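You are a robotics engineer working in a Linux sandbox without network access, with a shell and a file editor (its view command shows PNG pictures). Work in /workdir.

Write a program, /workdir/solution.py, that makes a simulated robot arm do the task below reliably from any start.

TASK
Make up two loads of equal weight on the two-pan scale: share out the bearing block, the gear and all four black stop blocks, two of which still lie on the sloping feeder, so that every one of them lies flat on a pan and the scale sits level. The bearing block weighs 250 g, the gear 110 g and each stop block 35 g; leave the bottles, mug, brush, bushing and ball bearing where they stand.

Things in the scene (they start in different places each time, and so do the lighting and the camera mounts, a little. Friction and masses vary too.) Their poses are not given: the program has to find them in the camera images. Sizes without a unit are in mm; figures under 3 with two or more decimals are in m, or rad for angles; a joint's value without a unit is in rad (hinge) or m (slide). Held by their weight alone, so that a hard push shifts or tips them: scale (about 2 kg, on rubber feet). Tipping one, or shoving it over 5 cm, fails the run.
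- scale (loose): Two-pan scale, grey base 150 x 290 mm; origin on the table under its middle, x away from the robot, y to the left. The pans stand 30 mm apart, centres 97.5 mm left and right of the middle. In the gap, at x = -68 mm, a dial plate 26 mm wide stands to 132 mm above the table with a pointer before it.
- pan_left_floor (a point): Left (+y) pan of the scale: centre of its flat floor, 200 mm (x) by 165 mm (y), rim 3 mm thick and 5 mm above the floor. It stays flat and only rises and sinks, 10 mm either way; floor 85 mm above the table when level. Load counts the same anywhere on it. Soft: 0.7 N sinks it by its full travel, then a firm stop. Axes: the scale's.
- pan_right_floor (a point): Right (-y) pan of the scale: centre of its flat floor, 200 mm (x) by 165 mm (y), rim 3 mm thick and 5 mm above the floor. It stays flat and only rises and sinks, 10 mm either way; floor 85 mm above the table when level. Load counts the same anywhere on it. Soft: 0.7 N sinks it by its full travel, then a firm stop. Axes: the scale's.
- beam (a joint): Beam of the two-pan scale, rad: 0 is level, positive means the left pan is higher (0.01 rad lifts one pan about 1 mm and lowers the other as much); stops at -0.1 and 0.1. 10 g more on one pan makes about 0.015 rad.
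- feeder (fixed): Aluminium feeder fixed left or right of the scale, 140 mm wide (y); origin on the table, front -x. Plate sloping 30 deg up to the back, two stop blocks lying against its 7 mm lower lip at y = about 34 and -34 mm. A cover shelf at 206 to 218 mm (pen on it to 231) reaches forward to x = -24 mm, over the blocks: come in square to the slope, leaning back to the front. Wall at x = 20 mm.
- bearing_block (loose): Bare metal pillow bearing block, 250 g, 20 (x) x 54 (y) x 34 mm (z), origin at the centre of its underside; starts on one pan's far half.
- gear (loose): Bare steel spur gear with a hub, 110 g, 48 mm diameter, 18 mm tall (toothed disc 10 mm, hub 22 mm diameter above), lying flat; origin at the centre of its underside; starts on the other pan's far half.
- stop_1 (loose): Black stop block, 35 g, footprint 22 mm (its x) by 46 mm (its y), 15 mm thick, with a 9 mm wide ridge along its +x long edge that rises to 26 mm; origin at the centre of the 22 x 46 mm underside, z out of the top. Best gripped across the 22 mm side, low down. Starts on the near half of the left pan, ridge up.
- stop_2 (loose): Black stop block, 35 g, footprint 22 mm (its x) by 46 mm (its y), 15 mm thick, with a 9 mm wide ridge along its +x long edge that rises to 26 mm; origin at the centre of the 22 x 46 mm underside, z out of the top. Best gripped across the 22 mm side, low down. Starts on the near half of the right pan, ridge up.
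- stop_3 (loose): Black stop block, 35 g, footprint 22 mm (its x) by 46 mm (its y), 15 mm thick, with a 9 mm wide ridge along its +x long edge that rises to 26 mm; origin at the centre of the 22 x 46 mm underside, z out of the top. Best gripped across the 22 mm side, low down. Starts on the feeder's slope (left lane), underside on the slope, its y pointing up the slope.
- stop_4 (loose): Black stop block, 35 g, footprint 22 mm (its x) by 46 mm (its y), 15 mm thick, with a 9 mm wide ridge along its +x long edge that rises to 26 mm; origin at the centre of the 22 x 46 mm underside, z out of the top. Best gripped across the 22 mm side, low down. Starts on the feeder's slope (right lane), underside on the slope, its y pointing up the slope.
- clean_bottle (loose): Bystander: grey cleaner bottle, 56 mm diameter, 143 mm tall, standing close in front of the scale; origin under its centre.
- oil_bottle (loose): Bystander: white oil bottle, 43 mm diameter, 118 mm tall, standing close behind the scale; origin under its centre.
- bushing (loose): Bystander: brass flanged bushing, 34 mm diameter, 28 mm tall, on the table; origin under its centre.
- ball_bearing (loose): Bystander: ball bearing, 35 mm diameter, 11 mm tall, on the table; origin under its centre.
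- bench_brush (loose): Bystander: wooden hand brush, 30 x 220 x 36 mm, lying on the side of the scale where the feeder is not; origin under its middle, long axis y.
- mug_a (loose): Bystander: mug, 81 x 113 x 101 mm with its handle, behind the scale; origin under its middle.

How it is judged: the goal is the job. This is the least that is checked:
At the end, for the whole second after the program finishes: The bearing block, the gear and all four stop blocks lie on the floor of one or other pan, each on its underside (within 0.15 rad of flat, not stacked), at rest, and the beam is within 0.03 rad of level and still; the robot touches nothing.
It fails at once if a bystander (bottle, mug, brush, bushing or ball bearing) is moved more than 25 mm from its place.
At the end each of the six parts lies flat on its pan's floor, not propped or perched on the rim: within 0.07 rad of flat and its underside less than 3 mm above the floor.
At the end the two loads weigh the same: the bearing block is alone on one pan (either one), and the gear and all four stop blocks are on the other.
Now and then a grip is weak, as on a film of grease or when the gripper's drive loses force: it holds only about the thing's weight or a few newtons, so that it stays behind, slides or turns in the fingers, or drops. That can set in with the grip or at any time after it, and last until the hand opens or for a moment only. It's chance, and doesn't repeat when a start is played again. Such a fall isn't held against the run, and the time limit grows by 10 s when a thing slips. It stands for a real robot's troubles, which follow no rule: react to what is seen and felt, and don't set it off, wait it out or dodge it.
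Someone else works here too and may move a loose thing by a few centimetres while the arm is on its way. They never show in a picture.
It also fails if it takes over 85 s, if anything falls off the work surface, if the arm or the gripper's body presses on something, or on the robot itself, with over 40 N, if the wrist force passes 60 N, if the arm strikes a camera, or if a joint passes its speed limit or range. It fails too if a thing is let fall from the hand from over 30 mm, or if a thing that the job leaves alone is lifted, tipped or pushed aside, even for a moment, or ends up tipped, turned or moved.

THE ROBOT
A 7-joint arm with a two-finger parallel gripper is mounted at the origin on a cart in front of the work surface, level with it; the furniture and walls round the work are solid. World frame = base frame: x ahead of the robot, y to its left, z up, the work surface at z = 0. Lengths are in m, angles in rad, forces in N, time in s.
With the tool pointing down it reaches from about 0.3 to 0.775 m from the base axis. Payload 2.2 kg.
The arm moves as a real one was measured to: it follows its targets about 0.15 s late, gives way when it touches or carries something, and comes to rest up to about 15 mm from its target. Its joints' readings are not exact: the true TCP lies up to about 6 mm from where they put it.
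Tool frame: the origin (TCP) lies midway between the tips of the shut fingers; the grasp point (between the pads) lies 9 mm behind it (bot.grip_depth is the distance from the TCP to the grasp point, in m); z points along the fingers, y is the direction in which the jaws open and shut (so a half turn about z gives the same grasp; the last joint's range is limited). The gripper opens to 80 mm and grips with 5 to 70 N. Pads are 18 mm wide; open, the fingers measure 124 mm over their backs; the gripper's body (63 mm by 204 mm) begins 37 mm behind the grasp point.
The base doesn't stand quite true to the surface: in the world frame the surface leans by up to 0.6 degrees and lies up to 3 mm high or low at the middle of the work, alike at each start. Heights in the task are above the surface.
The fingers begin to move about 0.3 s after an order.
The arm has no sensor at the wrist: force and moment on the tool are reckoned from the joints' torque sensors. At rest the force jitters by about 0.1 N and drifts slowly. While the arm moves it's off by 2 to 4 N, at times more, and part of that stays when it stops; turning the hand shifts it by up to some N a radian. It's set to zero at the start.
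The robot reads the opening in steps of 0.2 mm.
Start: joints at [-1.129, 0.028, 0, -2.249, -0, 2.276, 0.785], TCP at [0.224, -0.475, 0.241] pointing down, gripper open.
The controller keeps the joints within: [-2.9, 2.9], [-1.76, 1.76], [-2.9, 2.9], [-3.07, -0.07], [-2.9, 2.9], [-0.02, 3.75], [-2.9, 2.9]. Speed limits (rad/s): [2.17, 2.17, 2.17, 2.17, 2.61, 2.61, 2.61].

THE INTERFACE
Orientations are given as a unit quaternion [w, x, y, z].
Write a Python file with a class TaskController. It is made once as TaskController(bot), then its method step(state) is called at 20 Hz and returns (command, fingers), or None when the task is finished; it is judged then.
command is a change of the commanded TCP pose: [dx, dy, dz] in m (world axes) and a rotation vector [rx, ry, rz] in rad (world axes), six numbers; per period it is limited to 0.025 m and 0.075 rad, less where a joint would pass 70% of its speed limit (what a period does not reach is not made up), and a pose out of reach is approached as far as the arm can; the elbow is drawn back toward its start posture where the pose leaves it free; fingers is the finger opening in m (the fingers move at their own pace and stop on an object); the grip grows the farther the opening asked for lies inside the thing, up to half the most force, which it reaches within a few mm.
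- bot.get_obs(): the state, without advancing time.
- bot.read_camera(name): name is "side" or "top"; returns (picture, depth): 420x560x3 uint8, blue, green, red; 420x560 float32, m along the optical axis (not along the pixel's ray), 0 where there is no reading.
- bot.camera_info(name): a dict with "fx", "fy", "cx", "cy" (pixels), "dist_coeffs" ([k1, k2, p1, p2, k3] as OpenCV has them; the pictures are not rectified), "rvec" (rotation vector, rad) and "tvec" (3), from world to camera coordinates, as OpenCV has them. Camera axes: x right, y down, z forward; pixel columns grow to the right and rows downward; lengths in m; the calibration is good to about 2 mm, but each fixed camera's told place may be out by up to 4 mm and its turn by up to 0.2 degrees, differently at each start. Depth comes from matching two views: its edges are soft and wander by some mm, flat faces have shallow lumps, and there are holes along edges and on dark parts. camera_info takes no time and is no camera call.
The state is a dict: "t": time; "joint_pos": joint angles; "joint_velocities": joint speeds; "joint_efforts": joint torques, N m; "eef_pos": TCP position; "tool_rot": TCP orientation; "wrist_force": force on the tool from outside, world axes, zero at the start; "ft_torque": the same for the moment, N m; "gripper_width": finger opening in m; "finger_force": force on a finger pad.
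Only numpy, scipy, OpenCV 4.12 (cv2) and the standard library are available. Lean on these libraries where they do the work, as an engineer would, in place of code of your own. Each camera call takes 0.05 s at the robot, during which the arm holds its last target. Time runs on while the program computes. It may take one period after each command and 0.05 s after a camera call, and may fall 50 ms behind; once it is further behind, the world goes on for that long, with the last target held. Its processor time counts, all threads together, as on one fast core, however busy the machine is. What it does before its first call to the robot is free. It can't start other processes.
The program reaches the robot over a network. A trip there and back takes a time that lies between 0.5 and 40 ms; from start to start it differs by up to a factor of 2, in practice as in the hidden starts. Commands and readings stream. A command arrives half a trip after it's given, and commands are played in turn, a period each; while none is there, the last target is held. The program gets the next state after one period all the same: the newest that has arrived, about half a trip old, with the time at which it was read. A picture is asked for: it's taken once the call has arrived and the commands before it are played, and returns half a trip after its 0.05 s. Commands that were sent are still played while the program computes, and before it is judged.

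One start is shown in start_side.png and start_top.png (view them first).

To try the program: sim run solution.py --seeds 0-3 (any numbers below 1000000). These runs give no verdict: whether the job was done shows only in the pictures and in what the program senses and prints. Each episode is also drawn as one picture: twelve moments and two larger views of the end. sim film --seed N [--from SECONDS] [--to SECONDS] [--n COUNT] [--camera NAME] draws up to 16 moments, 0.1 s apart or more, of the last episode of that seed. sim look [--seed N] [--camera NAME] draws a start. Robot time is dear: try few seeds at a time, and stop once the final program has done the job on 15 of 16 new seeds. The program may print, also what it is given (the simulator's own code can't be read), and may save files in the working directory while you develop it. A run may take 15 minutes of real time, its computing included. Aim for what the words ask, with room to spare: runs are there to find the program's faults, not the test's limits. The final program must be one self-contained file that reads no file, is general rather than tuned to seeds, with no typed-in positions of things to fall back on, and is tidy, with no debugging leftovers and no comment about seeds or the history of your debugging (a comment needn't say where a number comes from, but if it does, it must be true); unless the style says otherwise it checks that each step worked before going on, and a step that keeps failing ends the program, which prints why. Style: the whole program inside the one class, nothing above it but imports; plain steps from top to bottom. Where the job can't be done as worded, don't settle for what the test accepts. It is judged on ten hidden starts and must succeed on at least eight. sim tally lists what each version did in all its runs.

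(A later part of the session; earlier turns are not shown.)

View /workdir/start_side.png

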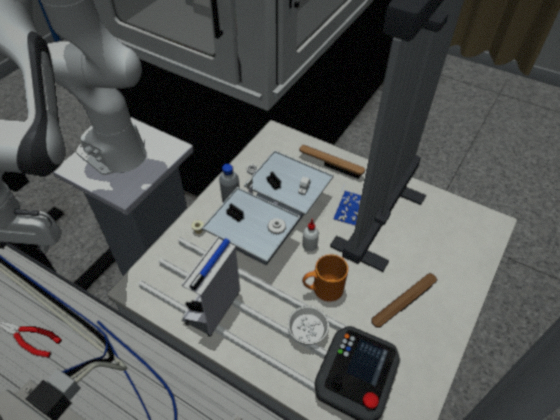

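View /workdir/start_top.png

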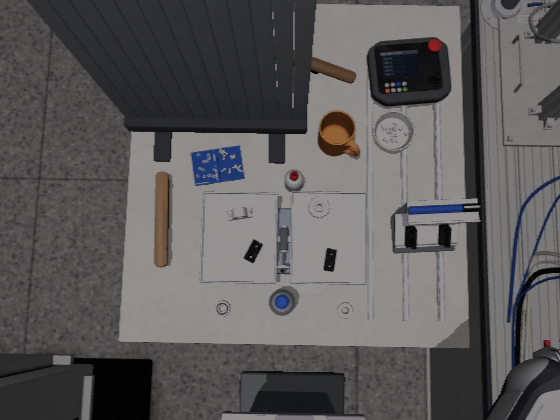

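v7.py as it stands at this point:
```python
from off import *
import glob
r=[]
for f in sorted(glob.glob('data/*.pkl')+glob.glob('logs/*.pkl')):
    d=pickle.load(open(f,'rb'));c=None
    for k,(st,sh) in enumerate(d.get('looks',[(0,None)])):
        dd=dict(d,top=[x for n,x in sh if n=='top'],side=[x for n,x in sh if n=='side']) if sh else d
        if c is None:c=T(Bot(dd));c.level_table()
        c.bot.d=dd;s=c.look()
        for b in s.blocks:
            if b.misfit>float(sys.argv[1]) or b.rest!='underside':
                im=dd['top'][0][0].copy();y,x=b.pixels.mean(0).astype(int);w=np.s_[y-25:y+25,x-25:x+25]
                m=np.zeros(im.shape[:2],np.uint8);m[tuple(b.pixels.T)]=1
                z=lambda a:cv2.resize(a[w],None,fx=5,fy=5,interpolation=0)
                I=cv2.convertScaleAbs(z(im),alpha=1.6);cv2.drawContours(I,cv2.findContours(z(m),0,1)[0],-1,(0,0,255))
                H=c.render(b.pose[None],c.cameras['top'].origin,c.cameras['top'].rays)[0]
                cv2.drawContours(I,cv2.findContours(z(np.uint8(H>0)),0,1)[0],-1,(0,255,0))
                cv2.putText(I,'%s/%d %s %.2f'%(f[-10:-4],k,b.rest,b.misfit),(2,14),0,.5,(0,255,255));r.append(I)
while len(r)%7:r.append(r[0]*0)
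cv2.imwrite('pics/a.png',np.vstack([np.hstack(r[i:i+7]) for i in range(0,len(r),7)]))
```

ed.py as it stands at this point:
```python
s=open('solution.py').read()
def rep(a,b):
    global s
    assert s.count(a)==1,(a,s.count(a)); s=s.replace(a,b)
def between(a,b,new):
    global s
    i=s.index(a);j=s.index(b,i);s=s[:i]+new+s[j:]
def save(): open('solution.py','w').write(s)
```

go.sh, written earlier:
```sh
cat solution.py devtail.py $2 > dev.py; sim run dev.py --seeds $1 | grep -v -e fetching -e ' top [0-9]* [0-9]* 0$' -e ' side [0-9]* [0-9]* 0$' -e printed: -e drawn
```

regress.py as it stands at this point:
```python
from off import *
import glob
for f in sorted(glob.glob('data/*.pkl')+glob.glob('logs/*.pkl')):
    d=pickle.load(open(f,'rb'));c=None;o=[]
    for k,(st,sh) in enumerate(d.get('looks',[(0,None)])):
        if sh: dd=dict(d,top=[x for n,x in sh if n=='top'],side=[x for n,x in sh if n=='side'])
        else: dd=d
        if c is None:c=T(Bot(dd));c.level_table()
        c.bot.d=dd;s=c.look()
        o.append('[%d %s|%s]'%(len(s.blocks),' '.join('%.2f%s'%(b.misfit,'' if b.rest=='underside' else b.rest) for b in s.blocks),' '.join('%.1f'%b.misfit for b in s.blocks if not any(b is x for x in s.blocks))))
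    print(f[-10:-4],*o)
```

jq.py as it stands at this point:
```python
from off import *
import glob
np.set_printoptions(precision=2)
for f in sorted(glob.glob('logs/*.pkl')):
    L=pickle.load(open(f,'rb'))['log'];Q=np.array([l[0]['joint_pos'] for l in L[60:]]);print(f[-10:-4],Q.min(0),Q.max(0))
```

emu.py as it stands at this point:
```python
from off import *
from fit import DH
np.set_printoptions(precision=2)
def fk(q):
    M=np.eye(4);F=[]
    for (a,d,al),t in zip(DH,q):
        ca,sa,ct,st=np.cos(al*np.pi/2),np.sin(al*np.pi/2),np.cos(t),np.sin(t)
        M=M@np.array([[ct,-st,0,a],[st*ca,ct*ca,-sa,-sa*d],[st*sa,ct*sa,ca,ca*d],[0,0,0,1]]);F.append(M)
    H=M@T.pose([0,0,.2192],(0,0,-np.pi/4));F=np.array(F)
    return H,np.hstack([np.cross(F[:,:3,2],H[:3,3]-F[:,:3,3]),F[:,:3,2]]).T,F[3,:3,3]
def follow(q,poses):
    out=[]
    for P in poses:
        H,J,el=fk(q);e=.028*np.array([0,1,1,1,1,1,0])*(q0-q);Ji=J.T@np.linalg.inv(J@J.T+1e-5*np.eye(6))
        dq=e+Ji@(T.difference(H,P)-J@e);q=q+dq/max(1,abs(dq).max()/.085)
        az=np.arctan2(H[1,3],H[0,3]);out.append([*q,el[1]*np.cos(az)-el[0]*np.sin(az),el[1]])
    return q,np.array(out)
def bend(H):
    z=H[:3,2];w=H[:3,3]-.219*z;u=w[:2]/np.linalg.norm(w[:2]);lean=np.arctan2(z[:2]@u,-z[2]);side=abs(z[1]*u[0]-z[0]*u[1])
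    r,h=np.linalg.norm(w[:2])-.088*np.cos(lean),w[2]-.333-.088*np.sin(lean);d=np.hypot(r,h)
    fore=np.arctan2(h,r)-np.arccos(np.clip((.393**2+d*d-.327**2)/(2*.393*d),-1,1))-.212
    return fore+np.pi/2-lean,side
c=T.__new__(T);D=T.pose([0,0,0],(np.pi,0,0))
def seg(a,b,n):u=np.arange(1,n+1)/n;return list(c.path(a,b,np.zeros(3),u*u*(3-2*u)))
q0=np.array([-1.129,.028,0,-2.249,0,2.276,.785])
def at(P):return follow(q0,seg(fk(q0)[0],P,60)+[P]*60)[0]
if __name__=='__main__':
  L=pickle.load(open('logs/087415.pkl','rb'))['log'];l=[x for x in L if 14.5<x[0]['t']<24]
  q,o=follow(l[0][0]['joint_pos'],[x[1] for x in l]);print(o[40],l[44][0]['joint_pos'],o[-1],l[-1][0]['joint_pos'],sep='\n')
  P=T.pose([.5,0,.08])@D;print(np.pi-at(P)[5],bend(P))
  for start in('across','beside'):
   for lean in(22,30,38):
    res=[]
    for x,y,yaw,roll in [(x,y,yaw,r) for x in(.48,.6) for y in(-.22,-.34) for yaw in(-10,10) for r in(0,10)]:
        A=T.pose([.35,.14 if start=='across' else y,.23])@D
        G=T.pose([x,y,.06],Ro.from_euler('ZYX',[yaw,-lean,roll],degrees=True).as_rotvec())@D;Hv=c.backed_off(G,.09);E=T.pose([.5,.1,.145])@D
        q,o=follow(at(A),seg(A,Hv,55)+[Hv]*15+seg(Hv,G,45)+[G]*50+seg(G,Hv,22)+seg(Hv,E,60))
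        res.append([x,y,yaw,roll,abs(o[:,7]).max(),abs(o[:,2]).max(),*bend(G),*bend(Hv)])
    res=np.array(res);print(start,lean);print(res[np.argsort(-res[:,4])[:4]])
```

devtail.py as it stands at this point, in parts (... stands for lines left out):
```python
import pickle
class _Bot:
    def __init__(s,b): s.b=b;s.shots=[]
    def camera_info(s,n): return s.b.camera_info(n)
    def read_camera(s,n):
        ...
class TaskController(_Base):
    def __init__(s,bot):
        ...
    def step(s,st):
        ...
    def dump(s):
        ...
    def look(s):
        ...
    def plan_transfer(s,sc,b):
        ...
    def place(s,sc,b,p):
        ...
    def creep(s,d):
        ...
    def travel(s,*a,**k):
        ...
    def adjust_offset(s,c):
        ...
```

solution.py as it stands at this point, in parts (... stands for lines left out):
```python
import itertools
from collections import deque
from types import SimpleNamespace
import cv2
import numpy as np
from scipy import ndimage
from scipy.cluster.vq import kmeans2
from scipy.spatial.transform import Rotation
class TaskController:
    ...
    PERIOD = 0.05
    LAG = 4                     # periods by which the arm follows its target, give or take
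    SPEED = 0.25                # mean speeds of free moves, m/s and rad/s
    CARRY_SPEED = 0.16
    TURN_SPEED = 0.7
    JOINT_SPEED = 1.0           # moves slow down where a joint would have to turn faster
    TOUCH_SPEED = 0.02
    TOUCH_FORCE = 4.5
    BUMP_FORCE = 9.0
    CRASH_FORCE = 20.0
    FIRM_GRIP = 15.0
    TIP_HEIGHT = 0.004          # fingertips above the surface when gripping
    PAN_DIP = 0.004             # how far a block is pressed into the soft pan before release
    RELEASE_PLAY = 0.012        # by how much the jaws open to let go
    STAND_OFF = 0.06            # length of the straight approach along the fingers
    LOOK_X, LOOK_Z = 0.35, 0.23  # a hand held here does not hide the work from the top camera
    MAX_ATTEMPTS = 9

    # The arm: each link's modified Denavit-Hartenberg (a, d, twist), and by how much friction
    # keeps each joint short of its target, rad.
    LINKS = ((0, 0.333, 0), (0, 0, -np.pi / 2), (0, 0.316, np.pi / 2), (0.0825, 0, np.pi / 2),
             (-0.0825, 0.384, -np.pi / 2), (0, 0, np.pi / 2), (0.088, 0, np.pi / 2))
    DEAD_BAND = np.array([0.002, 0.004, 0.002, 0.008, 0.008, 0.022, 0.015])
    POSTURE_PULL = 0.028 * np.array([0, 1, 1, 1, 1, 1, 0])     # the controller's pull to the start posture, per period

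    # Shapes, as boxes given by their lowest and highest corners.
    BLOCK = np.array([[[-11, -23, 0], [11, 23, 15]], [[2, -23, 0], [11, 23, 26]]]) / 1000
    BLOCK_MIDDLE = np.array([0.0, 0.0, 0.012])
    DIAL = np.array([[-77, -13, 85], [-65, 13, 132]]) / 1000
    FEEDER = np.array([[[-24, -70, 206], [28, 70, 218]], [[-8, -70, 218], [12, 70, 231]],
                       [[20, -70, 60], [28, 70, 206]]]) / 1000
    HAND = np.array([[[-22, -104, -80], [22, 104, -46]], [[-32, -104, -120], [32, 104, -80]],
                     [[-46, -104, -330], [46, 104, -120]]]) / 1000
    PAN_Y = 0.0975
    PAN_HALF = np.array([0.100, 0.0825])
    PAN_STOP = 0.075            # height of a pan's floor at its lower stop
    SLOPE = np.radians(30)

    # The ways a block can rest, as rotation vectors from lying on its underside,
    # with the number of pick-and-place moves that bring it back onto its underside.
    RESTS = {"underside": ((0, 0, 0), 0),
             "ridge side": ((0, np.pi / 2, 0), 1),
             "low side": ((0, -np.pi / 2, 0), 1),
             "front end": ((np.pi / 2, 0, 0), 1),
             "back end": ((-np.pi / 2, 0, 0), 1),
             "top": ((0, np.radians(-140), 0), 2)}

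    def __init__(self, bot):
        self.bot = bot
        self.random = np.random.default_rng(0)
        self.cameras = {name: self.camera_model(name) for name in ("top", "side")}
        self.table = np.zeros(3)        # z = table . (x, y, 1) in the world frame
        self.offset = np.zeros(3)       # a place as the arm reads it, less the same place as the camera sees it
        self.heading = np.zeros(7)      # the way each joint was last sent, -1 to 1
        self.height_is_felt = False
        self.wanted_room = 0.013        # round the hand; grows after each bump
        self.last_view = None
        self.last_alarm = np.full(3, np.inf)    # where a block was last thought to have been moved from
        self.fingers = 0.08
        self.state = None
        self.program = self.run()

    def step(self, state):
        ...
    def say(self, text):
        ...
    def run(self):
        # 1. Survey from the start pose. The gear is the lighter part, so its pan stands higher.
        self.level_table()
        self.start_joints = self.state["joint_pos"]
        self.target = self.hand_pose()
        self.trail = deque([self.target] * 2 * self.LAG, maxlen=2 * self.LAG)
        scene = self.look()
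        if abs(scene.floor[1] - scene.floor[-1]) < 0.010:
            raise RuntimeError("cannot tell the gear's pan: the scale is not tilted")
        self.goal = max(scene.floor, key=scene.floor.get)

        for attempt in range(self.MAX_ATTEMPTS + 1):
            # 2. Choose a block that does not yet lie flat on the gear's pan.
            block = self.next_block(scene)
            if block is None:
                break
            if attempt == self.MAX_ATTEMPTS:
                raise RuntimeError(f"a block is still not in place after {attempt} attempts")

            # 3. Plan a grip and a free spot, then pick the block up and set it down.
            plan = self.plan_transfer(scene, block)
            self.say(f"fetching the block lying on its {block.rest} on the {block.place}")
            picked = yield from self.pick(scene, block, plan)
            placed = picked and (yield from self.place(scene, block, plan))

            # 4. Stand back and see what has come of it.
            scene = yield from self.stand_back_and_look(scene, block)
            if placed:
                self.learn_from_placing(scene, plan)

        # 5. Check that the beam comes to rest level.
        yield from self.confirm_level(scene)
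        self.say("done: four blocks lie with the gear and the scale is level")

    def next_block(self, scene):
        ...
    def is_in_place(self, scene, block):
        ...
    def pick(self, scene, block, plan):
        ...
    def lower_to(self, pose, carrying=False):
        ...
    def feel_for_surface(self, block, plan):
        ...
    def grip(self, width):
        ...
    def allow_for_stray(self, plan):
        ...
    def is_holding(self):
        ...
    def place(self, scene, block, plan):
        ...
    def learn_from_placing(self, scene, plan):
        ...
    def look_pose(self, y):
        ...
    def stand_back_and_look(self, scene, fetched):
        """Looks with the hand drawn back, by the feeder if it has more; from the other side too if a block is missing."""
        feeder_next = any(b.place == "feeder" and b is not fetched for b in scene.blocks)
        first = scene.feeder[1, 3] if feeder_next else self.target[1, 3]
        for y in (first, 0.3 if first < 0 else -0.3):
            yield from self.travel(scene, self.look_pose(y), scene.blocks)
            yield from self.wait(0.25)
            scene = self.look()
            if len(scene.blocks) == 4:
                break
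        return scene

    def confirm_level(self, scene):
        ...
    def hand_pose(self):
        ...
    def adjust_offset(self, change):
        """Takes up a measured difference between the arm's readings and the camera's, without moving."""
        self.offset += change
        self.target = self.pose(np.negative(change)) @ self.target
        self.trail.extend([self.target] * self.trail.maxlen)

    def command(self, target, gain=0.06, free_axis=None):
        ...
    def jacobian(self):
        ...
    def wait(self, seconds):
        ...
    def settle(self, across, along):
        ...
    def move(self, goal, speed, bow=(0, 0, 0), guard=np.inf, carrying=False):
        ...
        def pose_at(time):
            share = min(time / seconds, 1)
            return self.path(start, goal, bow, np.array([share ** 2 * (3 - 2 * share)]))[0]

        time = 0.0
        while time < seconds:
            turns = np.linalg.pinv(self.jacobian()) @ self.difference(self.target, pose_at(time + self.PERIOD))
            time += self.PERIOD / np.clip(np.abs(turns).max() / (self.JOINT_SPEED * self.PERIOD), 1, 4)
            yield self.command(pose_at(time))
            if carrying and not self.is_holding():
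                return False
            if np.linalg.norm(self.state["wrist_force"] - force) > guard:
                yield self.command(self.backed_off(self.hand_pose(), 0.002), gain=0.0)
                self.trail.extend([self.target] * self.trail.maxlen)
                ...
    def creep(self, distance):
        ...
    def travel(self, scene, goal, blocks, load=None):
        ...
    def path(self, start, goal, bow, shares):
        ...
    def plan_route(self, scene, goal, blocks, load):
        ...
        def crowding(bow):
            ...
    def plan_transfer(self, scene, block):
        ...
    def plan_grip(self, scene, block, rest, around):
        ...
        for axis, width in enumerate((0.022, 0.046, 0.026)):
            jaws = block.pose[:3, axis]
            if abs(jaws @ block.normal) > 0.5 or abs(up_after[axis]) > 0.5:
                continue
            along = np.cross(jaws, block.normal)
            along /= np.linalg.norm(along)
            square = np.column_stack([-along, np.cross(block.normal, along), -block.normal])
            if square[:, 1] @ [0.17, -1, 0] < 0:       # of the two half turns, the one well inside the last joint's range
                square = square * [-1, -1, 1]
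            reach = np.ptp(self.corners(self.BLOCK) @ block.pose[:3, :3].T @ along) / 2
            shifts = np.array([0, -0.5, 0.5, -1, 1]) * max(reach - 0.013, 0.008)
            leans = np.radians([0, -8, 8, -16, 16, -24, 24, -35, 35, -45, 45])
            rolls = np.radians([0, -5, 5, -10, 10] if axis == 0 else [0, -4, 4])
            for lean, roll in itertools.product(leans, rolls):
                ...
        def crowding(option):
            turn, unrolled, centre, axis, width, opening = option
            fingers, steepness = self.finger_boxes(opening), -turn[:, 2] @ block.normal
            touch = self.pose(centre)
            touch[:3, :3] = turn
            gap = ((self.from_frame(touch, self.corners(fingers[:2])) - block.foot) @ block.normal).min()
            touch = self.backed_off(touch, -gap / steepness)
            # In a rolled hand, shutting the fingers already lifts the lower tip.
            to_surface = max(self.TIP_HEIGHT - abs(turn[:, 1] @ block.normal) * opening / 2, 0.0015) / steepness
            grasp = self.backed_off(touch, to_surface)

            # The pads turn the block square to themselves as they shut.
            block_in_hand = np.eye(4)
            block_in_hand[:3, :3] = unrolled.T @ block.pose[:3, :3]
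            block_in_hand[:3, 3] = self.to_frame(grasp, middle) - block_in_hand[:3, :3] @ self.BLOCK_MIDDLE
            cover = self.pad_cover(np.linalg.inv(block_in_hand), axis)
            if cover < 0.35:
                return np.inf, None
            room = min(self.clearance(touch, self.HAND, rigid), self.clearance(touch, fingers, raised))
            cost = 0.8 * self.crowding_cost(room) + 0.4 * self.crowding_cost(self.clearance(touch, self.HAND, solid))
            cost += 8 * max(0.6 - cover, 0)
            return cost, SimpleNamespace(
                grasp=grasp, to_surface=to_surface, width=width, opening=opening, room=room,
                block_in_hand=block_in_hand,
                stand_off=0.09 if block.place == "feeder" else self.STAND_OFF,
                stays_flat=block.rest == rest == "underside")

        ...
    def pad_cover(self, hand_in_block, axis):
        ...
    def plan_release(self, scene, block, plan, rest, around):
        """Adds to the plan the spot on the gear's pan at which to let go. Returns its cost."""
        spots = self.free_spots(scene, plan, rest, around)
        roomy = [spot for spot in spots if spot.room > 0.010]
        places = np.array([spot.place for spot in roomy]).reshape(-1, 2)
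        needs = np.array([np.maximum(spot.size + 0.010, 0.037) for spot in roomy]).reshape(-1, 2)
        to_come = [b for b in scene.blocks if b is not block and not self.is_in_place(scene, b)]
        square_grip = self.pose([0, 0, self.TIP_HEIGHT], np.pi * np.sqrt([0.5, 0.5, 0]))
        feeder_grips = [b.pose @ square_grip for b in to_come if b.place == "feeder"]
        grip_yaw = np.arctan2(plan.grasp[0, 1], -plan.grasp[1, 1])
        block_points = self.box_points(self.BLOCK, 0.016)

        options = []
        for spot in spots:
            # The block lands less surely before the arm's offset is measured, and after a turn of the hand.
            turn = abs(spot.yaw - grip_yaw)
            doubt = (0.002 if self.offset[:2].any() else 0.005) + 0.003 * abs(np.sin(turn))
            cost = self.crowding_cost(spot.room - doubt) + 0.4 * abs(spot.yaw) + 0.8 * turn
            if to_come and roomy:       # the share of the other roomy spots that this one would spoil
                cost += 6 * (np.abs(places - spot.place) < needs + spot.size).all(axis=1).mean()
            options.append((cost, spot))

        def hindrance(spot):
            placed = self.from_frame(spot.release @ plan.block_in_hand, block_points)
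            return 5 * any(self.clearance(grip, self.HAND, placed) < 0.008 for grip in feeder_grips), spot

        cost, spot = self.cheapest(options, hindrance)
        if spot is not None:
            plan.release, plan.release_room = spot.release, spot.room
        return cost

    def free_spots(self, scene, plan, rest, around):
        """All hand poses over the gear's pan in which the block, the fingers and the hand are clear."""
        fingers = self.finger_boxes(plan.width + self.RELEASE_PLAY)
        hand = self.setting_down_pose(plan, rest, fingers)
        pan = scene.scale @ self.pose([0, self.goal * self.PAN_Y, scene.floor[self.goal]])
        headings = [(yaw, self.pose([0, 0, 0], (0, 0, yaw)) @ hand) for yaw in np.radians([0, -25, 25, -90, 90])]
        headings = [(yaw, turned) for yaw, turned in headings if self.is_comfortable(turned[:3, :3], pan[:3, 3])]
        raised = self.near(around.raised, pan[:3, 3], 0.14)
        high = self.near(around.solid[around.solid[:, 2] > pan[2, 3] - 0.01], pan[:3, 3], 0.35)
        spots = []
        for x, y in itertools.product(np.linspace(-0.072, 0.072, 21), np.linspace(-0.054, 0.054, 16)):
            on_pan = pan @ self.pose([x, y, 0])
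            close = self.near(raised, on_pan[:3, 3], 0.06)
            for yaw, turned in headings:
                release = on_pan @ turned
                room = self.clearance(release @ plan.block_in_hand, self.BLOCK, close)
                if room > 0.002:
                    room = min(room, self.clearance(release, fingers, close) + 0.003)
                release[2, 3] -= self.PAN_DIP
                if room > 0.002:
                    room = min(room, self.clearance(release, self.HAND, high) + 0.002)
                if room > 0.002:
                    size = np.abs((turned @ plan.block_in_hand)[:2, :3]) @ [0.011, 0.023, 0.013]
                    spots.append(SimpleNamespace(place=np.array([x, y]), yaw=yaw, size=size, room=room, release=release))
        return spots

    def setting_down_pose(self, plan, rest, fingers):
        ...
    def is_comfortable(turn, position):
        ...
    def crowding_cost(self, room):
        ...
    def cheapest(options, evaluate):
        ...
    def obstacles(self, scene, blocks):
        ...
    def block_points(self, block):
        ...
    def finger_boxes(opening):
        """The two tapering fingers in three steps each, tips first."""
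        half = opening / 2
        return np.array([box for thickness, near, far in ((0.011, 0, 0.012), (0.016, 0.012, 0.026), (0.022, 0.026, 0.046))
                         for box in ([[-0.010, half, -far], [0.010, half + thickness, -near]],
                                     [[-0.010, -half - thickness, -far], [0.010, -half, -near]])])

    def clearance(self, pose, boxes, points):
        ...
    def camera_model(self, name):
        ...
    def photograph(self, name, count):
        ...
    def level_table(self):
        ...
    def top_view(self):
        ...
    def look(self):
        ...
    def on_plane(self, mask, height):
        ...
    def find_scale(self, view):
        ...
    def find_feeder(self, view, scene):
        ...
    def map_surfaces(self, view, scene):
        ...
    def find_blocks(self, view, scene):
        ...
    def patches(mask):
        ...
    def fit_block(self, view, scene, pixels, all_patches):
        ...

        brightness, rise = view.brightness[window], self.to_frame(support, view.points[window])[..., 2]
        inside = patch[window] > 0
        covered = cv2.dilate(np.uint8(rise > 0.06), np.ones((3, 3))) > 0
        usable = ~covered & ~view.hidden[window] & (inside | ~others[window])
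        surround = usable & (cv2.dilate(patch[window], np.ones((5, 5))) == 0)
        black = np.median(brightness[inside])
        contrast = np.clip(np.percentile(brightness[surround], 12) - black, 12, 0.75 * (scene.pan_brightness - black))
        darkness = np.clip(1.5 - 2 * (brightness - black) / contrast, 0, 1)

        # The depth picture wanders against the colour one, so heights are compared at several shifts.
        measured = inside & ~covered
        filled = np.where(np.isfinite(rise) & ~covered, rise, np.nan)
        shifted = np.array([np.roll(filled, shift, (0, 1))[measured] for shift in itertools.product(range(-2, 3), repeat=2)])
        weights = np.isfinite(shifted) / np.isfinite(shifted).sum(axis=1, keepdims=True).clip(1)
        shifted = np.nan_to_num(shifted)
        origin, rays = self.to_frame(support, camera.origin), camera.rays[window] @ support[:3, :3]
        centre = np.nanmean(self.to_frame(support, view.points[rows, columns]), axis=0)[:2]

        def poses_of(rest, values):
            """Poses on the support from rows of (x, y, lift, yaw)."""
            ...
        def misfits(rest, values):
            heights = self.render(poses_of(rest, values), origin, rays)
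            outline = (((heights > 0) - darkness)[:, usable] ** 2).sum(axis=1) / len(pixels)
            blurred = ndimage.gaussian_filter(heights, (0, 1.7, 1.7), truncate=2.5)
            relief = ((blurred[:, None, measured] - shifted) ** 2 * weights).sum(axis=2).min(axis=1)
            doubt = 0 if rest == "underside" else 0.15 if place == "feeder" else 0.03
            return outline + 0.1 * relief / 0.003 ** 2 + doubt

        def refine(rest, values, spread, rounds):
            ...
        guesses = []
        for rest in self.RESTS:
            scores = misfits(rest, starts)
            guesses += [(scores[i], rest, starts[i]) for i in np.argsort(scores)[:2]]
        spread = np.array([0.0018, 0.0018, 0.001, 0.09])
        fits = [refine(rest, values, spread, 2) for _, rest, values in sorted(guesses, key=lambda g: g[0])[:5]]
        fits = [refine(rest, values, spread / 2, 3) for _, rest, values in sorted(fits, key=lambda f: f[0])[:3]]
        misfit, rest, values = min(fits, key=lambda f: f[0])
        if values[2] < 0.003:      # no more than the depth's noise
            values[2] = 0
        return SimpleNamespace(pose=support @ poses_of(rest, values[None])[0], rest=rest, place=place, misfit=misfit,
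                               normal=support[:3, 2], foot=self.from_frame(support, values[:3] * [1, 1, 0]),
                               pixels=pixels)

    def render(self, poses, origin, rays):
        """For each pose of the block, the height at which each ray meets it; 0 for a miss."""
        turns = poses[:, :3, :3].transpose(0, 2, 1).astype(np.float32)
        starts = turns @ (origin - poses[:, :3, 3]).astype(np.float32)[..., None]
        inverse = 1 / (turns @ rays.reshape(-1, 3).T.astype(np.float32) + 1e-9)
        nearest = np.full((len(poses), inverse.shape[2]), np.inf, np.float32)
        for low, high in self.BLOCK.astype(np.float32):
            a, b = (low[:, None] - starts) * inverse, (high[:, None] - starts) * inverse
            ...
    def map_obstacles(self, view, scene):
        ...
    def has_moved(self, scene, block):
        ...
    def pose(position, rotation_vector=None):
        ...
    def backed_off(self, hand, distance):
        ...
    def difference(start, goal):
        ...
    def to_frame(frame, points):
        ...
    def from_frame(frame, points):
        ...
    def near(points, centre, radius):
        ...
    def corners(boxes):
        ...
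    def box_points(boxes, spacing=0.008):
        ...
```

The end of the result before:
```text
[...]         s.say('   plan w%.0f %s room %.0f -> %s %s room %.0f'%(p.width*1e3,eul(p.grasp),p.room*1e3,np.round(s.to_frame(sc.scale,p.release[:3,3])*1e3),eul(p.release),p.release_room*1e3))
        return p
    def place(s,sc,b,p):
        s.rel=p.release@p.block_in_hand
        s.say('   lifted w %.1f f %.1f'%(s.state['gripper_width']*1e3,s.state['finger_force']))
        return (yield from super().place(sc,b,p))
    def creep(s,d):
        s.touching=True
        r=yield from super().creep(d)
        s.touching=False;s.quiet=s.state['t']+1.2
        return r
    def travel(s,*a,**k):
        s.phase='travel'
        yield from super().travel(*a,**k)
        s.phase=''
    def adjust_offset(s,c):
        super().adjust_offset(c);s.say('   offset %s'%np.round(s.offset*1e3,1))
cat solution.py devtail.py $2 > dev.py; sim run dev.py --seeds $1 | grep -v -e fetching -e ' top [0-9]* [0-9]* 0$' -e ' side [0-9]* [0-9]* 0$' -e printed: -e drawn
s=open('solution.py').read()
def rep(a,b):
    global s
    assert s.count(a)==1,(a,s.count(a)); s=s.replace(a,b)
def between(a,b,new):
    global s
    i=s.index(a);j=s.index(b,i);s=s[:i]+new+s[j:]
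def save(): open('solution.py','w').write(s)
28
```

```bash
cd /workdir && sed -n 700,732p solution.py; cat off.py | head -30; export OMP_NUM_THREADS=1 OPENBLAS_NUM_THREADS=1; mv logs/keep087415.pkl data/k087415.pkl; ls data logs; time python v7.py 0.22
```

View /workdir/pics/a.png

```text
        count, labels, stats, _ = cv2.connectedComponentsWithStats(mask)
        pans = []
        for label in 1 + np.argsort(-stats[1:, cv2.CC_STAT_AREA])[:2]:
            floor = np.nanmedian(z[labels == label])
            pans.append((self.on_plane(labels == label, floor).mean(axis=0), float(floor)))
        if len(pans) < 2 or abs(np.linalg.norm(pans[0][0] - pans[1][0]) - 2 * self.PAN_Y) > 0.012:
            raise RuntimeError("the scale's two pans cannot be found")
        (right, right_floor), (left, left_floor) = sorted(pans, key=lambda pan: pan[0][1])
        yaw = np.arctan2(right[0] - left[0], left[1] - right[1])
        return SimpleNamespace(scale=self.pose([*(left + right) / 2, 0], (0, 0, yaw)),
                               floor={1: left_floor, -1: right_floor})

    def find_feeder(self, view, scene):
        """The shelf gives the feeder's place and heading; the plate between the lanes, the slope's height."""
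        x, y, z = np.moveaxis(view.points, -1, 0)
        mask = (z > 0.17) & (z < 0.245) & (np.abs(x - scene.scale[0, 3]) < 0.13) & (np.abs(y) < 0.48)
        count, labels, stats, _ = cv2.connectedComponentsWithStats(np.uint8(mask))
        if count < 2 or stats[1:, cv2.CC_STAT_AREA].max() < 800:
            raise RuntimeError("the feeder cannot be found")
        shelf = self.on_plane(labels == 1 + stats[1:, cv2.CC_STAT_AREA].argmax(), 0.218)
        across = np.linalg.eigh(np.cov(shelf.T))[1][:, 0]
        across *= np.sign(across[0])
        front = np.percentile((shelf - shelf.mean(axis=0)) @ across, 1)
        origin = shelf.mean(axis=0) + across * (front + 0.024)
        scene.feeder = self.pose([*origin, 0], (0, 0, np.arctan2(across[1], across[0])))
        local = self.to_frame(scene.feeder, view.points[np.abs(y - origin[1]) < 0.08])
        plate = local[(np.abs(local[:, 0] + 0.040) < 0.010) & (local[:, 2] > 0.02) & (local[:, 2] < 0.1)]
        if len(plate) < 50:
            raise RuntimeError("the feeder's slope cannot be seen")
        height = np.percentile(plate[:, 2] - plate[:, 0] * np.tan(self.SLOPE), 35)
        scene.slope = scene.feeder @ self.pose([0, 0, height], (0, -self.SLOPE, 0))

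    def map_surfaces(self, view, scene):
import sys,time,importlib;from lib import *
from solution import TaskController as T
from scipy.spatial.transform import Rotation as Ro
np.set_printoptions(precision=1,suppress=True,linewidth=200)
class Bot:
    def __init__(s,d):s.d=d;s.i=0
    def camera_info(s,n):return s.d[n+'_info']
    def read_camera(s,n):s.i+=1;return s.d[n][s.i%len(s.d[n])]
def yaw(P):return np.degrees(np.arctan2(P[1,0],P[0,0]))
def eul(P):return Ro.from_matrix(P[:3,:3]@np.diag([1,-1,-1])).as_euler('ZYX',degrees=True)
if __name__=='__main__':
  for n in range(8):
    d=load(n);c=T(Bot(d));c.state=d['st'];t=time.process_time();c.level_table();s=c.look();t=time.process_time()-t
    print(n,'t%.2f'%t,'scale',s.scale[:2,3]*1e3,'%.1f'%yaw(s.scale),np.array(list(s.floor.values()))*1e3,'feeder',s.feeder[:2,3]*1e3,'%.1f'%yaw(s.feeder),'%.1f'%(s.slope[2,3]*1e3))
    for b in s.candidates:
        F=s.slope if b.place=='feeder' else s.scale
        L=np.linalg.inv(F)@b.pose
        print('    ',b.place,b.rest,len(b.pixels),'%.2f'%b.misfit,L[:3,3]*1e3,'%.0f'%yaw(L),[(f[1],round(float(f[0]),2)) for f in b.fits])
    c.goal=max(s.floor,key=s.floor.get)
    for k in range(3):
        b=c.next_block(s);t=time.process_time();p=c.plan_transfer(s,b);t=time.process_time()-t
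        print('   plan t%.2f'%t,b.place,'w',p.width,'open %.0f'%(p.opening*1e3),eul(p.grasp),'room %.1f'%(p.room*1e3),'inhand',p.block_in_hand[:3,3]*1e3,'rel',c.to_frame(s.scale,p.release[:3,3])*1e3,eul(p.release),'room %.1f'%(p.release_room*1e3),end='')
        c.target=c.backed_off(p.grasp,p.stand_off);c.fingers=0;t=time.process_time()
        print(' bow',c.plan_route(s,c.backed_off(p.release,.05),[o for o in s.blocks if o is not b],p.block_in_hand)*1e3,'t%.2f'%(time.process_time()-t))
        b.pose=p.release@p.block_in_hand;b.pose[2,3]=s.floor[c.goal];b.place='soft pan'
data:
c0.pkl
c1.pkl
c2.pkl
c3.pkl
c4.pkl
c5.pkl
c6.pkl
c7.pkl
k087415.pkl

logs:
051605.pkl
060711.pkl
072680.pkl
087415.pkl
093164.pkl
094330.pkl
113339.pkl
113796.pkl
124360.pkl
134088.pkl
138000.pkl
139105.pkl
140652.pkl
205792.pkl
241910.pkl
242919.pkl
262336.pkl
263096.pkl
278901.pkl
292877.pkl
300381.pkl
306613.pkl
313177.pkl
337039.pkl
338069.pkl
341062.pkl
343455.pkl
347931.pkl

real	0m20.431s
user	0m20.283s
sys	0m0.673s
```

```text
read_image /workdir/pics/a.png failed: ret.returncode=1, ret.stderr=b'convert: the picture is 1750x5750 pixels; each side may be at most 4096\n'
```

```bash
cd /workdir && export OMP_NUM_THREADS=1 OPENBLAS_NUM_THREADS=1; python v7.py 0.5
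```

View /workdir/pics/a.png

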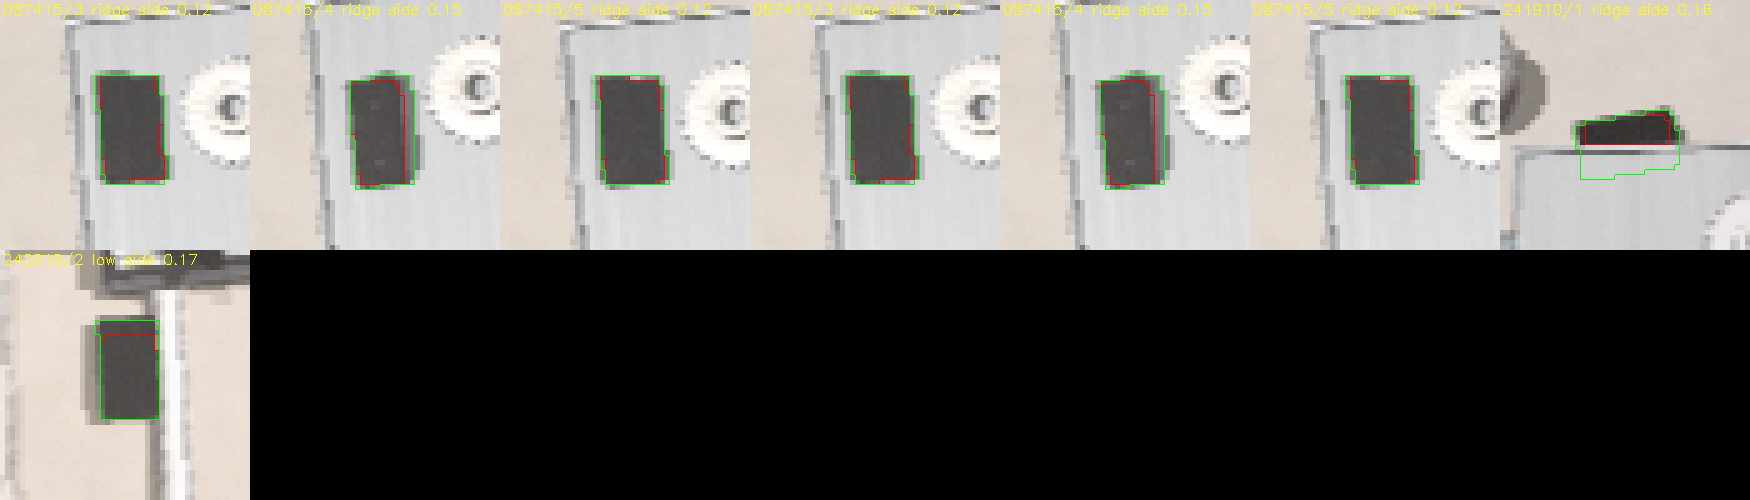

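```bash
cd /workdir && export OMP_NUM_THREADS=1 OPENBLAS_NUM_THREADS=1
cat > margins.py <<'E'
import sys,glob,pickle,numpy as np
from off import Bot
src=open('solution.py').read()
src=src.replace("        misfit, rest, values = min(fits, key=lambda f: f[0])\n","""        misfit, rest, values = min(fits, key=lambda f: f[0])
        if place.endswith('pan'):
            per={}
            for r in ('underside','ridge side','low side'):
                sc=misfits(r,starts)
                f=min((refine(r,refine(r,starts[i],spread,3)[2],spread/2,4) for i in np.argsort(sc)[:3]),key=lambda f:f[0])
                per[r]=(f[0]-(0 if r=='underside' else .03),f[2][2]*1e3)
            OUT.append((TAG[0],rest,per))
""")
V={'base':[],
 'c5':[("12, 0.75 * (scene.pan_b","12, 0.5 * (scene.pan_b")],
 'c4':[("12, 0.75 * (scene.pan_b","12, 0.4 * (scene.pan_b")],
 'lift':[("0.003 ** 2 + doubt","0.003 ** 2 + doubt + 0.08*np.minimum((values[:,2]/.003)**2,1)")],
 'c5lift':[("12, 0.75 * (scene.pan_b","12, 0.5 * (scene.pan_b"),("0.003 ** 2 + doubt","0.003 ** 2 + doubt + 0.08*np.minimum((values[:,2]/.003)**2,1)")],
 'cur':[]}
def run(v):
    s=src
    for a,b in V[v]: assert a in s; s=s.replace(a,b)
    G=dict(OUT=[],TAG=[0]);exec(s,G);T=G['TaskController']
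    for f in sorted(glob.glob('data/*.pkl')+glob.glob('logs/*.pkl')):
        if f=='logs/087415.pkl':continue
        d=pickle.load(open(f,'rb'));c=None
        for k,(st,sh) in enumerate(d.get('looks',[(0,None)])):
            dd=dict(d,top=[x for n,x in sh if n=='top'],side=[x for n,x in sh if n=='side']) if sh else d
            if c is None:c=T(Bot(dd));c.level_table()
            G['TAG'][0]='%s/%d'%(f[-10:-4],k);c.bot.d=dd;c.look()
    O=G['OUT'];m=np.array([min(p['ridge side'][0],p['low side'][0])-p['underside'][0] for _,_,p in O])
    t='%s n=%d pct %s lifts %s\n'%(v,len(m),np.round(np.percentile(m,[2,5,20,50]),3),np.round(np.percentile([p['underside'][1] for _,_,p in O],[1,10,50,90,99]),1))
    for i in np.argsort(m)[:8]: t+='   %s %s %.3f %s\n'%(O[i][0],O[i][1],m[i],{k:np.round(x,2).tolist() for k,x in O[i][2].items()})
    return t
from multiprocessing import Pool
for t in Pool(5).map(run,sys.argv[1:]):print(t)
E
nproc; time python margins.py base c5 c4 lift c5lift
```

```text
1
base n=358 pct [0.  0.1 0.1 0.2] lifts [-2.  -2.  -0.9  0.3  1.6]
   087415/3 ridge side -0.128 {'underside': [0.2, -0.7], 'ridge side': [0.08, -1.01], 'low side': [0.33, -2.0]}
   087415/5 ridge side -0.098 {'underside': [0.19, -0.48], 'ridge side': [0.09, 0.81], 'low side': [0.23, -2.0]}
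   087415/2 ridge side -0.061 {'underside': [0.19, 0.11], 'ridge side': [0.13, 0.07], 'low side': [0.27, -2.0]}
   087415/4 underside -0.027 {'underside': [0.15, -0.22], 'ridge side': [0.12, 0.68], 'low side': [0.21, -2.0]}
   306613/4 underside 0.012 {'underside': [0.13, -1.51], 'ridge side': [0.14, -0.56], 'low side': [0.23, -2.0]}
   140652/4 underside 0.027 {'underside': [0.16, 0.32], 'ridge side': [0.19, -0.19], 'low side': [0.27, -2.0]}
   087415/4 underside 0.039 {'underside': [0.17, 0.21], 'ridge side': [0.21, -0.43], 'low side': [0.36, -2.0]}
   087415/3 underside 0.040 {'underside': [0.17, -1.12], 'ridge side': [0.21, 0.32], 'low side': [0.43, -2.0]}

c5 n=358 pct [0.1 0.1 0.2 0.2] lifts [-2.  -2.  -1.1  0.4  1.3]
   087415/3 ridge side -0.092 {'underside': [0.19, -0.7], 'ridge side': [0.09, -1.29], 'low side': [0.34, -1.99]}
   087415/5 ridge side -0.059 {'underside': [0.17, -0.54], 'ridge side': [0.11, 0.53], 'low side': [0.25, -1.99]}
   060711/4 underside 0.075 {'underside': [0.19, -0.01], 'ridge side': [0.28, 0.81], 'low side': [0.26, -1.91]}
   087415/2 underside 0.076 {'underside': [0.11, -1.01], 'ridge side': [0.19, -1.06], 'low side': [0.34, -2.0]}
   087415/4 underside 0.077 {'underside': [0.1, -0.34], 'ridge side': [0.17, 0.28], 'low side': [0.28, -2.0]}
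   134088/3 underside 0.079 {'underside': [0.24, -2.0], 'ridge side': [0.32, -2.0], 'low side': [0.65, -1.99]}
   306613/4 underside 0.082 {'underside': [0.1, -2.0], 'ridge side': [0.18, -1.55], 'low side': [0.3, -2.0]}
   093164/3 underside 0.099 {'underside': [0.15, 1.71], 'ridge side': [0.25, 1.81], 'low side': [0.35, -1.31]}

c4 n=358 pct [0.1 0.1 0.2 0.2] lifts [-2.  -2.  -1.1  0.4  1.6]
   087415/3 ridge side -0.068 {'underside': [0.18, -1.13], 'ridge side': [0.11, -1.1], 'low side': [0.33, -1.99]}
   087415/5 ridge side -0.031 {'underside': [0.15, -0.54], 'ridge side': [0.12, 0.97], 'low side': [0.25, -1.99]}
   306613/4 underside 0.066 {'underside': [0.14, -1.13], 'ridge side': [0.21, -1.55], 'low side': [0.33, -2.0]}
   060711/4 underside 0.086 {'underside': [0.21, 0.54], 'ridge side': [0.32, 0.81], 'low side': [0.3, -1.91]}
   263096/3 underside 0.100 {'underside': [0.23, -2.0], 'ridge side': [0.33, -2.0], 'low side': [0.68, -2.0]}
   343455/1 underside 0.107 {'underside': [0.16, 0.4], 'ridge side': [0.26, -0.13], 'low side': [0.39, -1.58]}
   138000/3 underside 0.108 {'underside': [0.26, -2.0], 'ridge side': [0.37, -1.44], 'low side': [0.66, -2.0]}
   093164/3 underside 0.115 {'underside': [0.18, 1.69], 'ridge side': [0.29, 1.81], 'low side': [0.39, -1.75]}

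lift n=358 pct [0.  0.1 0.1 0.2] lifts [-2.  -1.4 -0.5  0.2  0.8]
   087415/3 ridge side -0.127 {'underside': [0.21, -0.7], 'ridge side': [0.08, -0.34], 'low side': [0.38, -2.0]}
   087415/5 ridge side -0.102 {'underside': [0.19, -0.48], 'ridge side': [0.09, -0.12], 'low side': [0.29, -1.21]}
   087415/2 ridge side -0.061 {'underside': [0.19, 0.11], 'ridge side': [0.13, 0.07], 'low side': [0.3, -1.93]}
   087415/4 underside -0.031 {'underside': [0.15, -0.22], 'ridge side': [0.12, 0.03], 'low side': [0.24, -1.52]}
   306613/4 underside 0.006 {'underside': [0.14, -0.96], 'ridge side': [0.14, -0.64], 'low side': [0.27, -2.0]}
   140652/4 underside 0.026 {'underside': [0.16, 0.32], 'ridge side': [0.19, -0.19], 'low side': [0.3, -1.85]}
   087415/4 underside 0.028 {'underside': [0.17, 0.21], 'ridge side': [0.2, -0.34], 'low side': [0.4, -2.0]}
   087415/3 underside 0.033 {'underside': [0.18, -0.75], 'ridge side': [0.21, 0.32], 'low side': [0.46, -2.0]}

c5lift n=358 pct [0.1 0.1 0.1 0.2] lifts [-2.  -1.5 -0.6  0.3  0.8]
   087415/3 ridge side -0.088 {'underside': [0.19, -0.7], 'ridge side': [0.1, -0.37], 'low side': [0.37, -1.87]}
   087415/5 ridge side -0.055 {'underside': [0.17, -0.26], 'ridge side': [0.11, 0.53], 'low side': [0.29, -1.64]}
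   306613/4 underside 0.070 {'underside': [0.12, -1.13], 'ridge side': [0.19, -0.44], 'low side': [0.34, -1.72]}
   087415/2 underside 0.079 {'underside': [0.12, -0.86], 'ridge side': [0.2, -0.39], 'low side': [0.35, -2.0]}
   087415/4 underside 0.082 {'underside': [0.1, -0.34], 'ridge side': [0.18, 0.42], 'low side': [0.31, -1.53]}
   060711/4 underside 0.092 {'underside': [0.19, -0.01], 'ridge side': [0.29, 0.64], 'low side': [0.28, -1.23]}
   263096/3 underside 0.098 {'underside': [0.25, -2.0], 'ridge side': [0.34, -2.0], 'low side': [0.7, -2.0]}
   343455/1 underside 0.102 {'underside': [0.14, -0.16], 'ridge side': [0.24, -0.13], 'low side': [0.4, -1.58]}


real	0m51.895s
user	3m10.121s
sys	0m2.698s
```

```bash
cd /workdir && export OMP_NUM_THREADS=1 OPENBLAS_NUM_THREADS=1
python - <<'E'
from ed import *
rep("""        contrast = np.clip(np.percentile(brightness[surround], 12) - black, 12, 0.75 * (scene.pan_brightness - black))
""","""        shade = np.percentile(brightness[surround], 12)     # the outline must run inside the block's own shadow
        contrast = np.clip(shade - black, 12, 0.5 * (scene.pan_brightness - black))
""")
rep("""0.15 if place == "feeder" else 0.03""","""0.15 if place == "feeder" else 0.02""")
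rep("""        count, labels, stats, _ = cv2.connectedComponentsWithStats(mask)
        pans = []""","""        _, labels, stats, _ = cv2.connectedComponentsWithStats(mask)
        pans = []""")
rep("plan.release, plan.release_room = spot.release, spot.room","plan.release = spot.release")
rep("""        self.fingers = 0.08
        self.state = None
""","""        self.state = bot.get_obs()
        self.start_joints = self.state["joint_pos"]
        self.fingers = 0.08             # the opening asked for
        self.target = None              # the hand pose asked for
        self.trail = deque(maxlen=2 * self.LAG)     # the latest targets
        self.goal = None                # the gear's pan: 1 is left, -1 is right
""")
rep("""        self.start_joints = self.state["joint_pos"]
        self.target = self.hand_pose()
        self.trail = deque([self.target] * 2 * self.LAG, maxlen=2 * self.LAG)
""","""        self.restart_from(self.hand_pose())
""")
rep("""        self.target = self.pose(np.negative(change)) @ self.target
        self.trail.extend([self.target] * self.trail.maxlen)
""","""        self.restart_from(self.pose(np.negative(change)) @ self.target)

    def restart_from(self, target):
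        self.target = target
        self.trail.extend([target] * self.trail.maxlen)
""")
rep("""                self.trail.extend([self.target] * self.trail.maxlen)
                return False""","""                self.restart_from(self.target)
                return False""")
rep("""    POSTURE_PULL = 0.028 * np.array([0, 1, 1, 1, 1, 1, 0])     # the controller's pull to the start posture, per period""",
"""    POSTURE_PULL = 0.028 * np.array([0, 1, 1, 1, 1, 1, 0])     # toward the start posture, per period""")
rep('''"""Looks with the hand drawn back, by the feeder if it has more; from the other side too if a block is missing."""''',
'''"""Draws the hand back and looks; if a block is missing, looks again with the hand on the other side."""''')
rep("""            if square[:, 1] @ [0.17, -1, 0] < 0:       # of the two half turns, the one well inside the last joint's range""",
"""            if square[:, 1] @ [0.17, -1, 0] < 0:       # the half turn that keeps the last joint in range""")
rep("""                    spots.append(SimpleNamespace(place=np.array([x, y]), yaw=yaw, size=size, room=room, release=release))""",
"""                    spots.append(SimpleNamespace(place=np.array([x, y]), yaw=yaw, size=size, room=room,
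                                                 release=release))""")
rep("""        return np.array([box for thickness, near, far in ((0.011, 0, 0.012), (0.016, 0.012, 0.026), (0.022, 0.026, 0.046))
""","""        steps = ((0.011, 0, 0.012), (0.016, 0.012, 0.026), (0.022, 0.026, 0.046))
        return np.array([box for thickness, near, far in steps
""")
rep("""        shifted = np.array([np.roll(filled, shift, (0, 1))[measured] for shift in itertools.product(range(-2, 3), repeat=2)])
""","""        shifts = itertools.product(range(-2, 3), repeat=2)
        shifted = np.array([np.roll(filled, shift, (0, 1))[measured] for shift in shifts])
""")
rep("""                block_in_hand=block_in_hand,
                stand_off=0.09 if block.place == "feeder" else self.STAND_OFF,
                stays_flat=block.rest == rest == "underside")""","""                block_in_hand=block_in_hand, stays_flat=block.rest == rest == "underside",
                stand_off=self.FEEDER_STAND_OFF if block.place == "feeder" else self.STAND_OFF)""")
rep("""    STAND_OFF = 0.06            # length of the straight approach along the fingers
""","""    STAND_OFF = 0.06            # length of the straight approach along the fingers
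    FEEDER_STAND_OFF = 0.09
""")
save()
E
sed -i 's/room %.0f'"'"'%(p.width/room %.0f'"'"'%(p.width/; s/p.release_room\*1e3/0/' devtail.py
sed -i 's/^    def camera_info(s,n): return s.b.camera_info(n)/&\n    def get_obs(s): return s.b.get_obs()/' devtail.py
sed -i "s/^    def camera_info(s,n):return s.d\[n+'_info'\]/&\n    def get_obs(s):return dict(joint_pos=np.zeros(7))/" off.py
awk 'length>120{print FILENAME": "FNR": "length}' solution.py; python -m pyflakes solution.py 2>&1 | head; python regress.py; bash go.sh 35-35
```

```text
ata/c0 [4 0.15 0.16 0.22 0.27|]
ata/c1 [4 0.20 0.20 0.27 0.43|]
ata/c2 [4 0.12 0.14 0.23 0.29|]
ata/c3 [4 0.12 0.17 0.24 0.36|]
ata/c4 [4 0.14 0.20 0.23 0.32|]
ata/c5 [4 0.15 0.19 0.21 0.22|]
ata/c6 [4 0.12 0.15 0.17 0.19|]
ata/c7 [4 0.16 0.19 0.27 0.34|]
087415 [4 0.12 0.14 0.24 0.29|] [4 0.11 0.12 0.23 0.32|] [4 0.10 0.11 0.12 0.31|] [4 0.11ridge side 0.12 0.14 0.15|] [4 0.10 0.11 0.13 0.29|] [4 0.11 0.13ridge side 0.16 0.35|]
051605 [4 0.24 0.31 0.34 0.40|] [4 0.20 0.26 0.26 0.39|] [4 0.24 0.25 0.25 0.34|] [4 0.19 0.20 0.22 0.30|]
060711 [4 0.19 0.20 0.21 0.25|] [4 0.12 0.16 0.21 0.28|] [4 0.12 0.13 0.16 0.23|] [4 0.11 0.15 0.18 0.21|] [4 0.13 0.13 0.19 0.19|]
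072680 [4 0.13 0.18 0.21 0.27|] [4 0.12 0.14 0.25 0.28|] [4 0.12 0.13 0.15 0.16|] [4 0.11 0.12 0.16 0.17|]
087415 [4 0.12 0.14 0.24 0.29|] [4 0.11 0.12 0.23 0.32|] [4 0.10 0.11 0.12 0.31|] [4 0.11ridge side 0.12 0.14 0.15|] [4 0.10 0.11 0.13 0.29|] [4 0.11 0.13ridge side 0.16 0.35|]
093164 [4 0.09 0.16 0.25 0.29|] [4 0.10 0.14 0.22 0.29|] [4 0.11 0.14 0.23 0.28|] [4 0.09 0.15 0.24 0.28|] [4 0.08 0.11 0.12 0.23|] [4 0.09 0.11 0.14 0.14|]
094330 [4 0.14 0.19 0.21 0.26|] [4 0.14 0.15 0.25 0.30|] [4 0.14 0.14 0.16 0.27|] [4 0.12 0.13 0.15 0.17|] [4 0.13 0.13 0.15 0.18|]
113339 [4 0.20 0.20 0.22 0.28|] [4 0.18 0.20 0.23 0.31|] [4 0.19 0.22 0.22 0.32|] [4 0.16 0.22 0.23 0.32|] [4 0.12 0.16 0.20 0.23|]
113796 [4 0.12 0.14 0.23 0.27|] [4 0.13 0.14 0.28 0.30|] [4 0.14 0.14 0.14 0.30|] [4 0.09 0.12 0.15 0.15|]
124360 [4 0.18 0.19 0.23 0.24|] [4 0.19 0.20 0.20 0.35|] [4 0.17 0.18 0.23 0.24|] [4 0.18 0.19 0.20 0.23|]
134088 [4 0.20 0.21 0.25 0.26|] [4 0.20 0.23 0.24 0.24|] [4 0.21 0.22 0.26 0.28|] [4 0.22 0.25 0.26 0.28|] [4 0.19 0.21 0.21 0.25|]
138000 [4 0.15 0.22 0.22 0.24|] [4 0.19 0.24 0.25 0.31|] [4 0.20 0.20 0.24 0.24|] [4 0.17 0.19 0.22 0.25|]
139105 [4 0.19 0.22 0.25 0.31|] [4 0.18 0.22 0.22 0.28|] [4 0.20 0.22 0.23 0.23|] [4 0.16 0.21 0.22 0.29|] [4 0.20 0.23 0.24 0.25|] [4 0.19 0.20 0.20 0.22|]
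140652 [4 0.09 0.13 0.17 0.20|] [4 0.12 0.14 0.18 0.21|] [4 0.13 0.13 0.17 0.23|] [4 0.14 0.18 0.18 0.20|] [4 0.12 0.13 0.16 0.17|]
205792 [4 0.21 0.24 0.25 0.32|] [4 0.19 0.20 0.33 0.36|] [4 0.16 0.20 0.20 0.27|] [4 0.14 0.16 0.17 0.18|]
241910 [4 0.14 0.16 0.20 0.24|] [4 0.15 0.16ridge side 0.22 0.22|]
242919 [4 0.13 0.13 0.29 0.30|] [4 0.12 0.14 0.34 0.39|] [4 0.12 0.15 0.16low side 0.24|]
262336 [4 0.14 0.19 0.20 0.22|] [4 0.18 0.20 0.22 0.25|] [4 0.18 0.23 0.24 0.24|] [4 0.17 0.17 0.23 0.23|] [4 0.18 0.20 0.22 0.24|] [4 0.17 0.17 0.21 0.22|]
263096 [4 0.19 0.19 0.20 0.23|] [4 0.19 0.19 0.24 0.26|] [4 0.19 0.20 0.21 0.22|] [4 0.18 0.18 0.19 0.22|]
278901 [4 0.16 0.17 0.18 0.26|] [4 0.15 0.19 0.19 0.25|] [4 0.15 0.17 0.18 0.21|] [4 0.16 0.16 0.18 0.20|]
292877 [4 0.18 0.20 0.23 0.30|] [4 0.18 0.22 0.27 0.32|] [4 0.21 0.24 0.25 0.27|] [4 0.16 0.21 0.24 0.27|] [4 0.19 0.21 0.23 0.24|]
300381 [4 0.19 0.19 0.20 0.28|] [4 0.16 0.17 0.19 0.29|] [4 0.18 0.21 0.22 0.33|] [4 0.13 0.17 0.20 0.21|]
306613 [4 0.14 0.18 0.29 0.40|] [4 0.11 0.15 0.23 0.34|] [4 0.11 0.16 0.28 0.28|] [4 0.09 0.15 0.16 0.27|] [4 0.12 0.14 0.16 0.17|]
313177 [4 0.17 0.24 0.27 0.41|] [4 0.18 0.22 0.30 0.32|] [4 0.23 0.26 0.32 0.33|] [4 0.23 0.25 0.29 0.43|] [4 0.22 0.23 0.25 0.35|] [4 0.21 0.23 0.23 0.23|]
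337039 [4 0.17 0.25 0.26 0.27|] [4 0.14 0.17 0.26 0.27|] [4 0.10 0.16 0.21 0.25|] [4 0.14 0.16 0.20 0.30|] [4 0.11 0.14 0.17 0.21|]
338069 [4 0.20 0.22 0.26 0.31|] [4 0.19 0.23 0.26 0.27|] [4 0.03 0.24 0.25 0.29|] [4 0.19 0.21 0.22 0.29|] [4 0.24 0.25 0.26 0.28|]
341062 [4 0.18 0.18 0.20 0.22|] [4 0.18 0.19 0.19 0.29|] [4 0.17 0.19 0.22 0.25|] [4 0.16 0.17 0.21 0.23|]
343455 [4 0.16 0.17 0.19 0.20|] [4 0.13 0.18 0.19 0.20|] [4 0.16 0.17 0.20 0.22|] [4 0.14 0.18 0.18 0.24|]
347931 [4 0.16 0.16 0.21 0.22|] [4 0.17 0.18 0.22 0.22|] [4 0.18 0.20 0.21 0.24|] [4 0.17 0.20 0.23 0.23|]
seed 35: ran (51.48 s, 0.65 s of it while the program computed)
  peaks (forces smoothed over 0.04 s; joint_speed as a share of its limit): {'wrist_N': 10.25, 'joint_speed': 0.53}
    tag 087415
      0.0 s     floors 95.3 74.8 scale 537.1 14.9 | soft/under(-32,75,95) 0.08; firm/under(-55,-82,75) 0.12; feed/under(-37,-281,56) 0.17; feed/under(-36,-343,57) 0.26;
      0.0 s     plan w22 [-16.   0.   0.] room 14 -> [-58. 137.  95.] [6. 0. 0.] room 0
      5.6 s     offset [0.  0.  2.5]
      8.7 s     lifted w 21.7 f 35.0
     15.5 s     floors 95.3 74.9 scale 537.1 14.8 | soft/under(-54,137,95) 0.06; soft/under(-32,75,95) 0.10; feed/under(-36,-280,57) 0.22; feed/under(-36,-343,57) 0.28; ERR [3.3 0.2 4. ]
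     15.5 s     offset [-0.   0.1  2.5]
     15.5 s     plan w22 [  8. -30.   4.] room 11 -> [ 14. 144.  96.] [6. 0. 0.] room 0
     20.3 s     offset [2.5 0.1 2.5]
     23.8 s     lifted w 21.9 f 34.4
     33.1 s     floors 90.8 79.9 scale 537.1 14.9 | soft/under(9,144,91) 0.08; soft/under(-31,75,91) 0.08; soft/under(-54,138,91) 0.09; feed/under(-39,-280,55) 0.20; ERR [-6.  -0.9 -0.5]
     33.1 s     offset [2.5 0.3 2.5]
     33.1 s     plan w22 [  7. -22.   4.] room 13 -> [31. 55. 93.] [31.  8.  0.] room 0
     37.9 s     offset [3.6 0.3 2.5]
     40.8 s     lifted w 21.9 f 34.5
     48.5 s     floors 85.8 84.7 scale 536.5 15.0 | soft/under(-30,75,86) 0.09; soft/under(-54,137,86) 0.09; soft/under(10,144,86) 0.11; soft/under(35,60,86) 0.14; ERR [-1.5  1.7 -1. ]
     48.5 s     offset [ 4.4 -1.   2.5]
     49.9 s  done: four blocks lie with the gear and the scale is level
    max travel dev 13 q3 0.41
1 run
```

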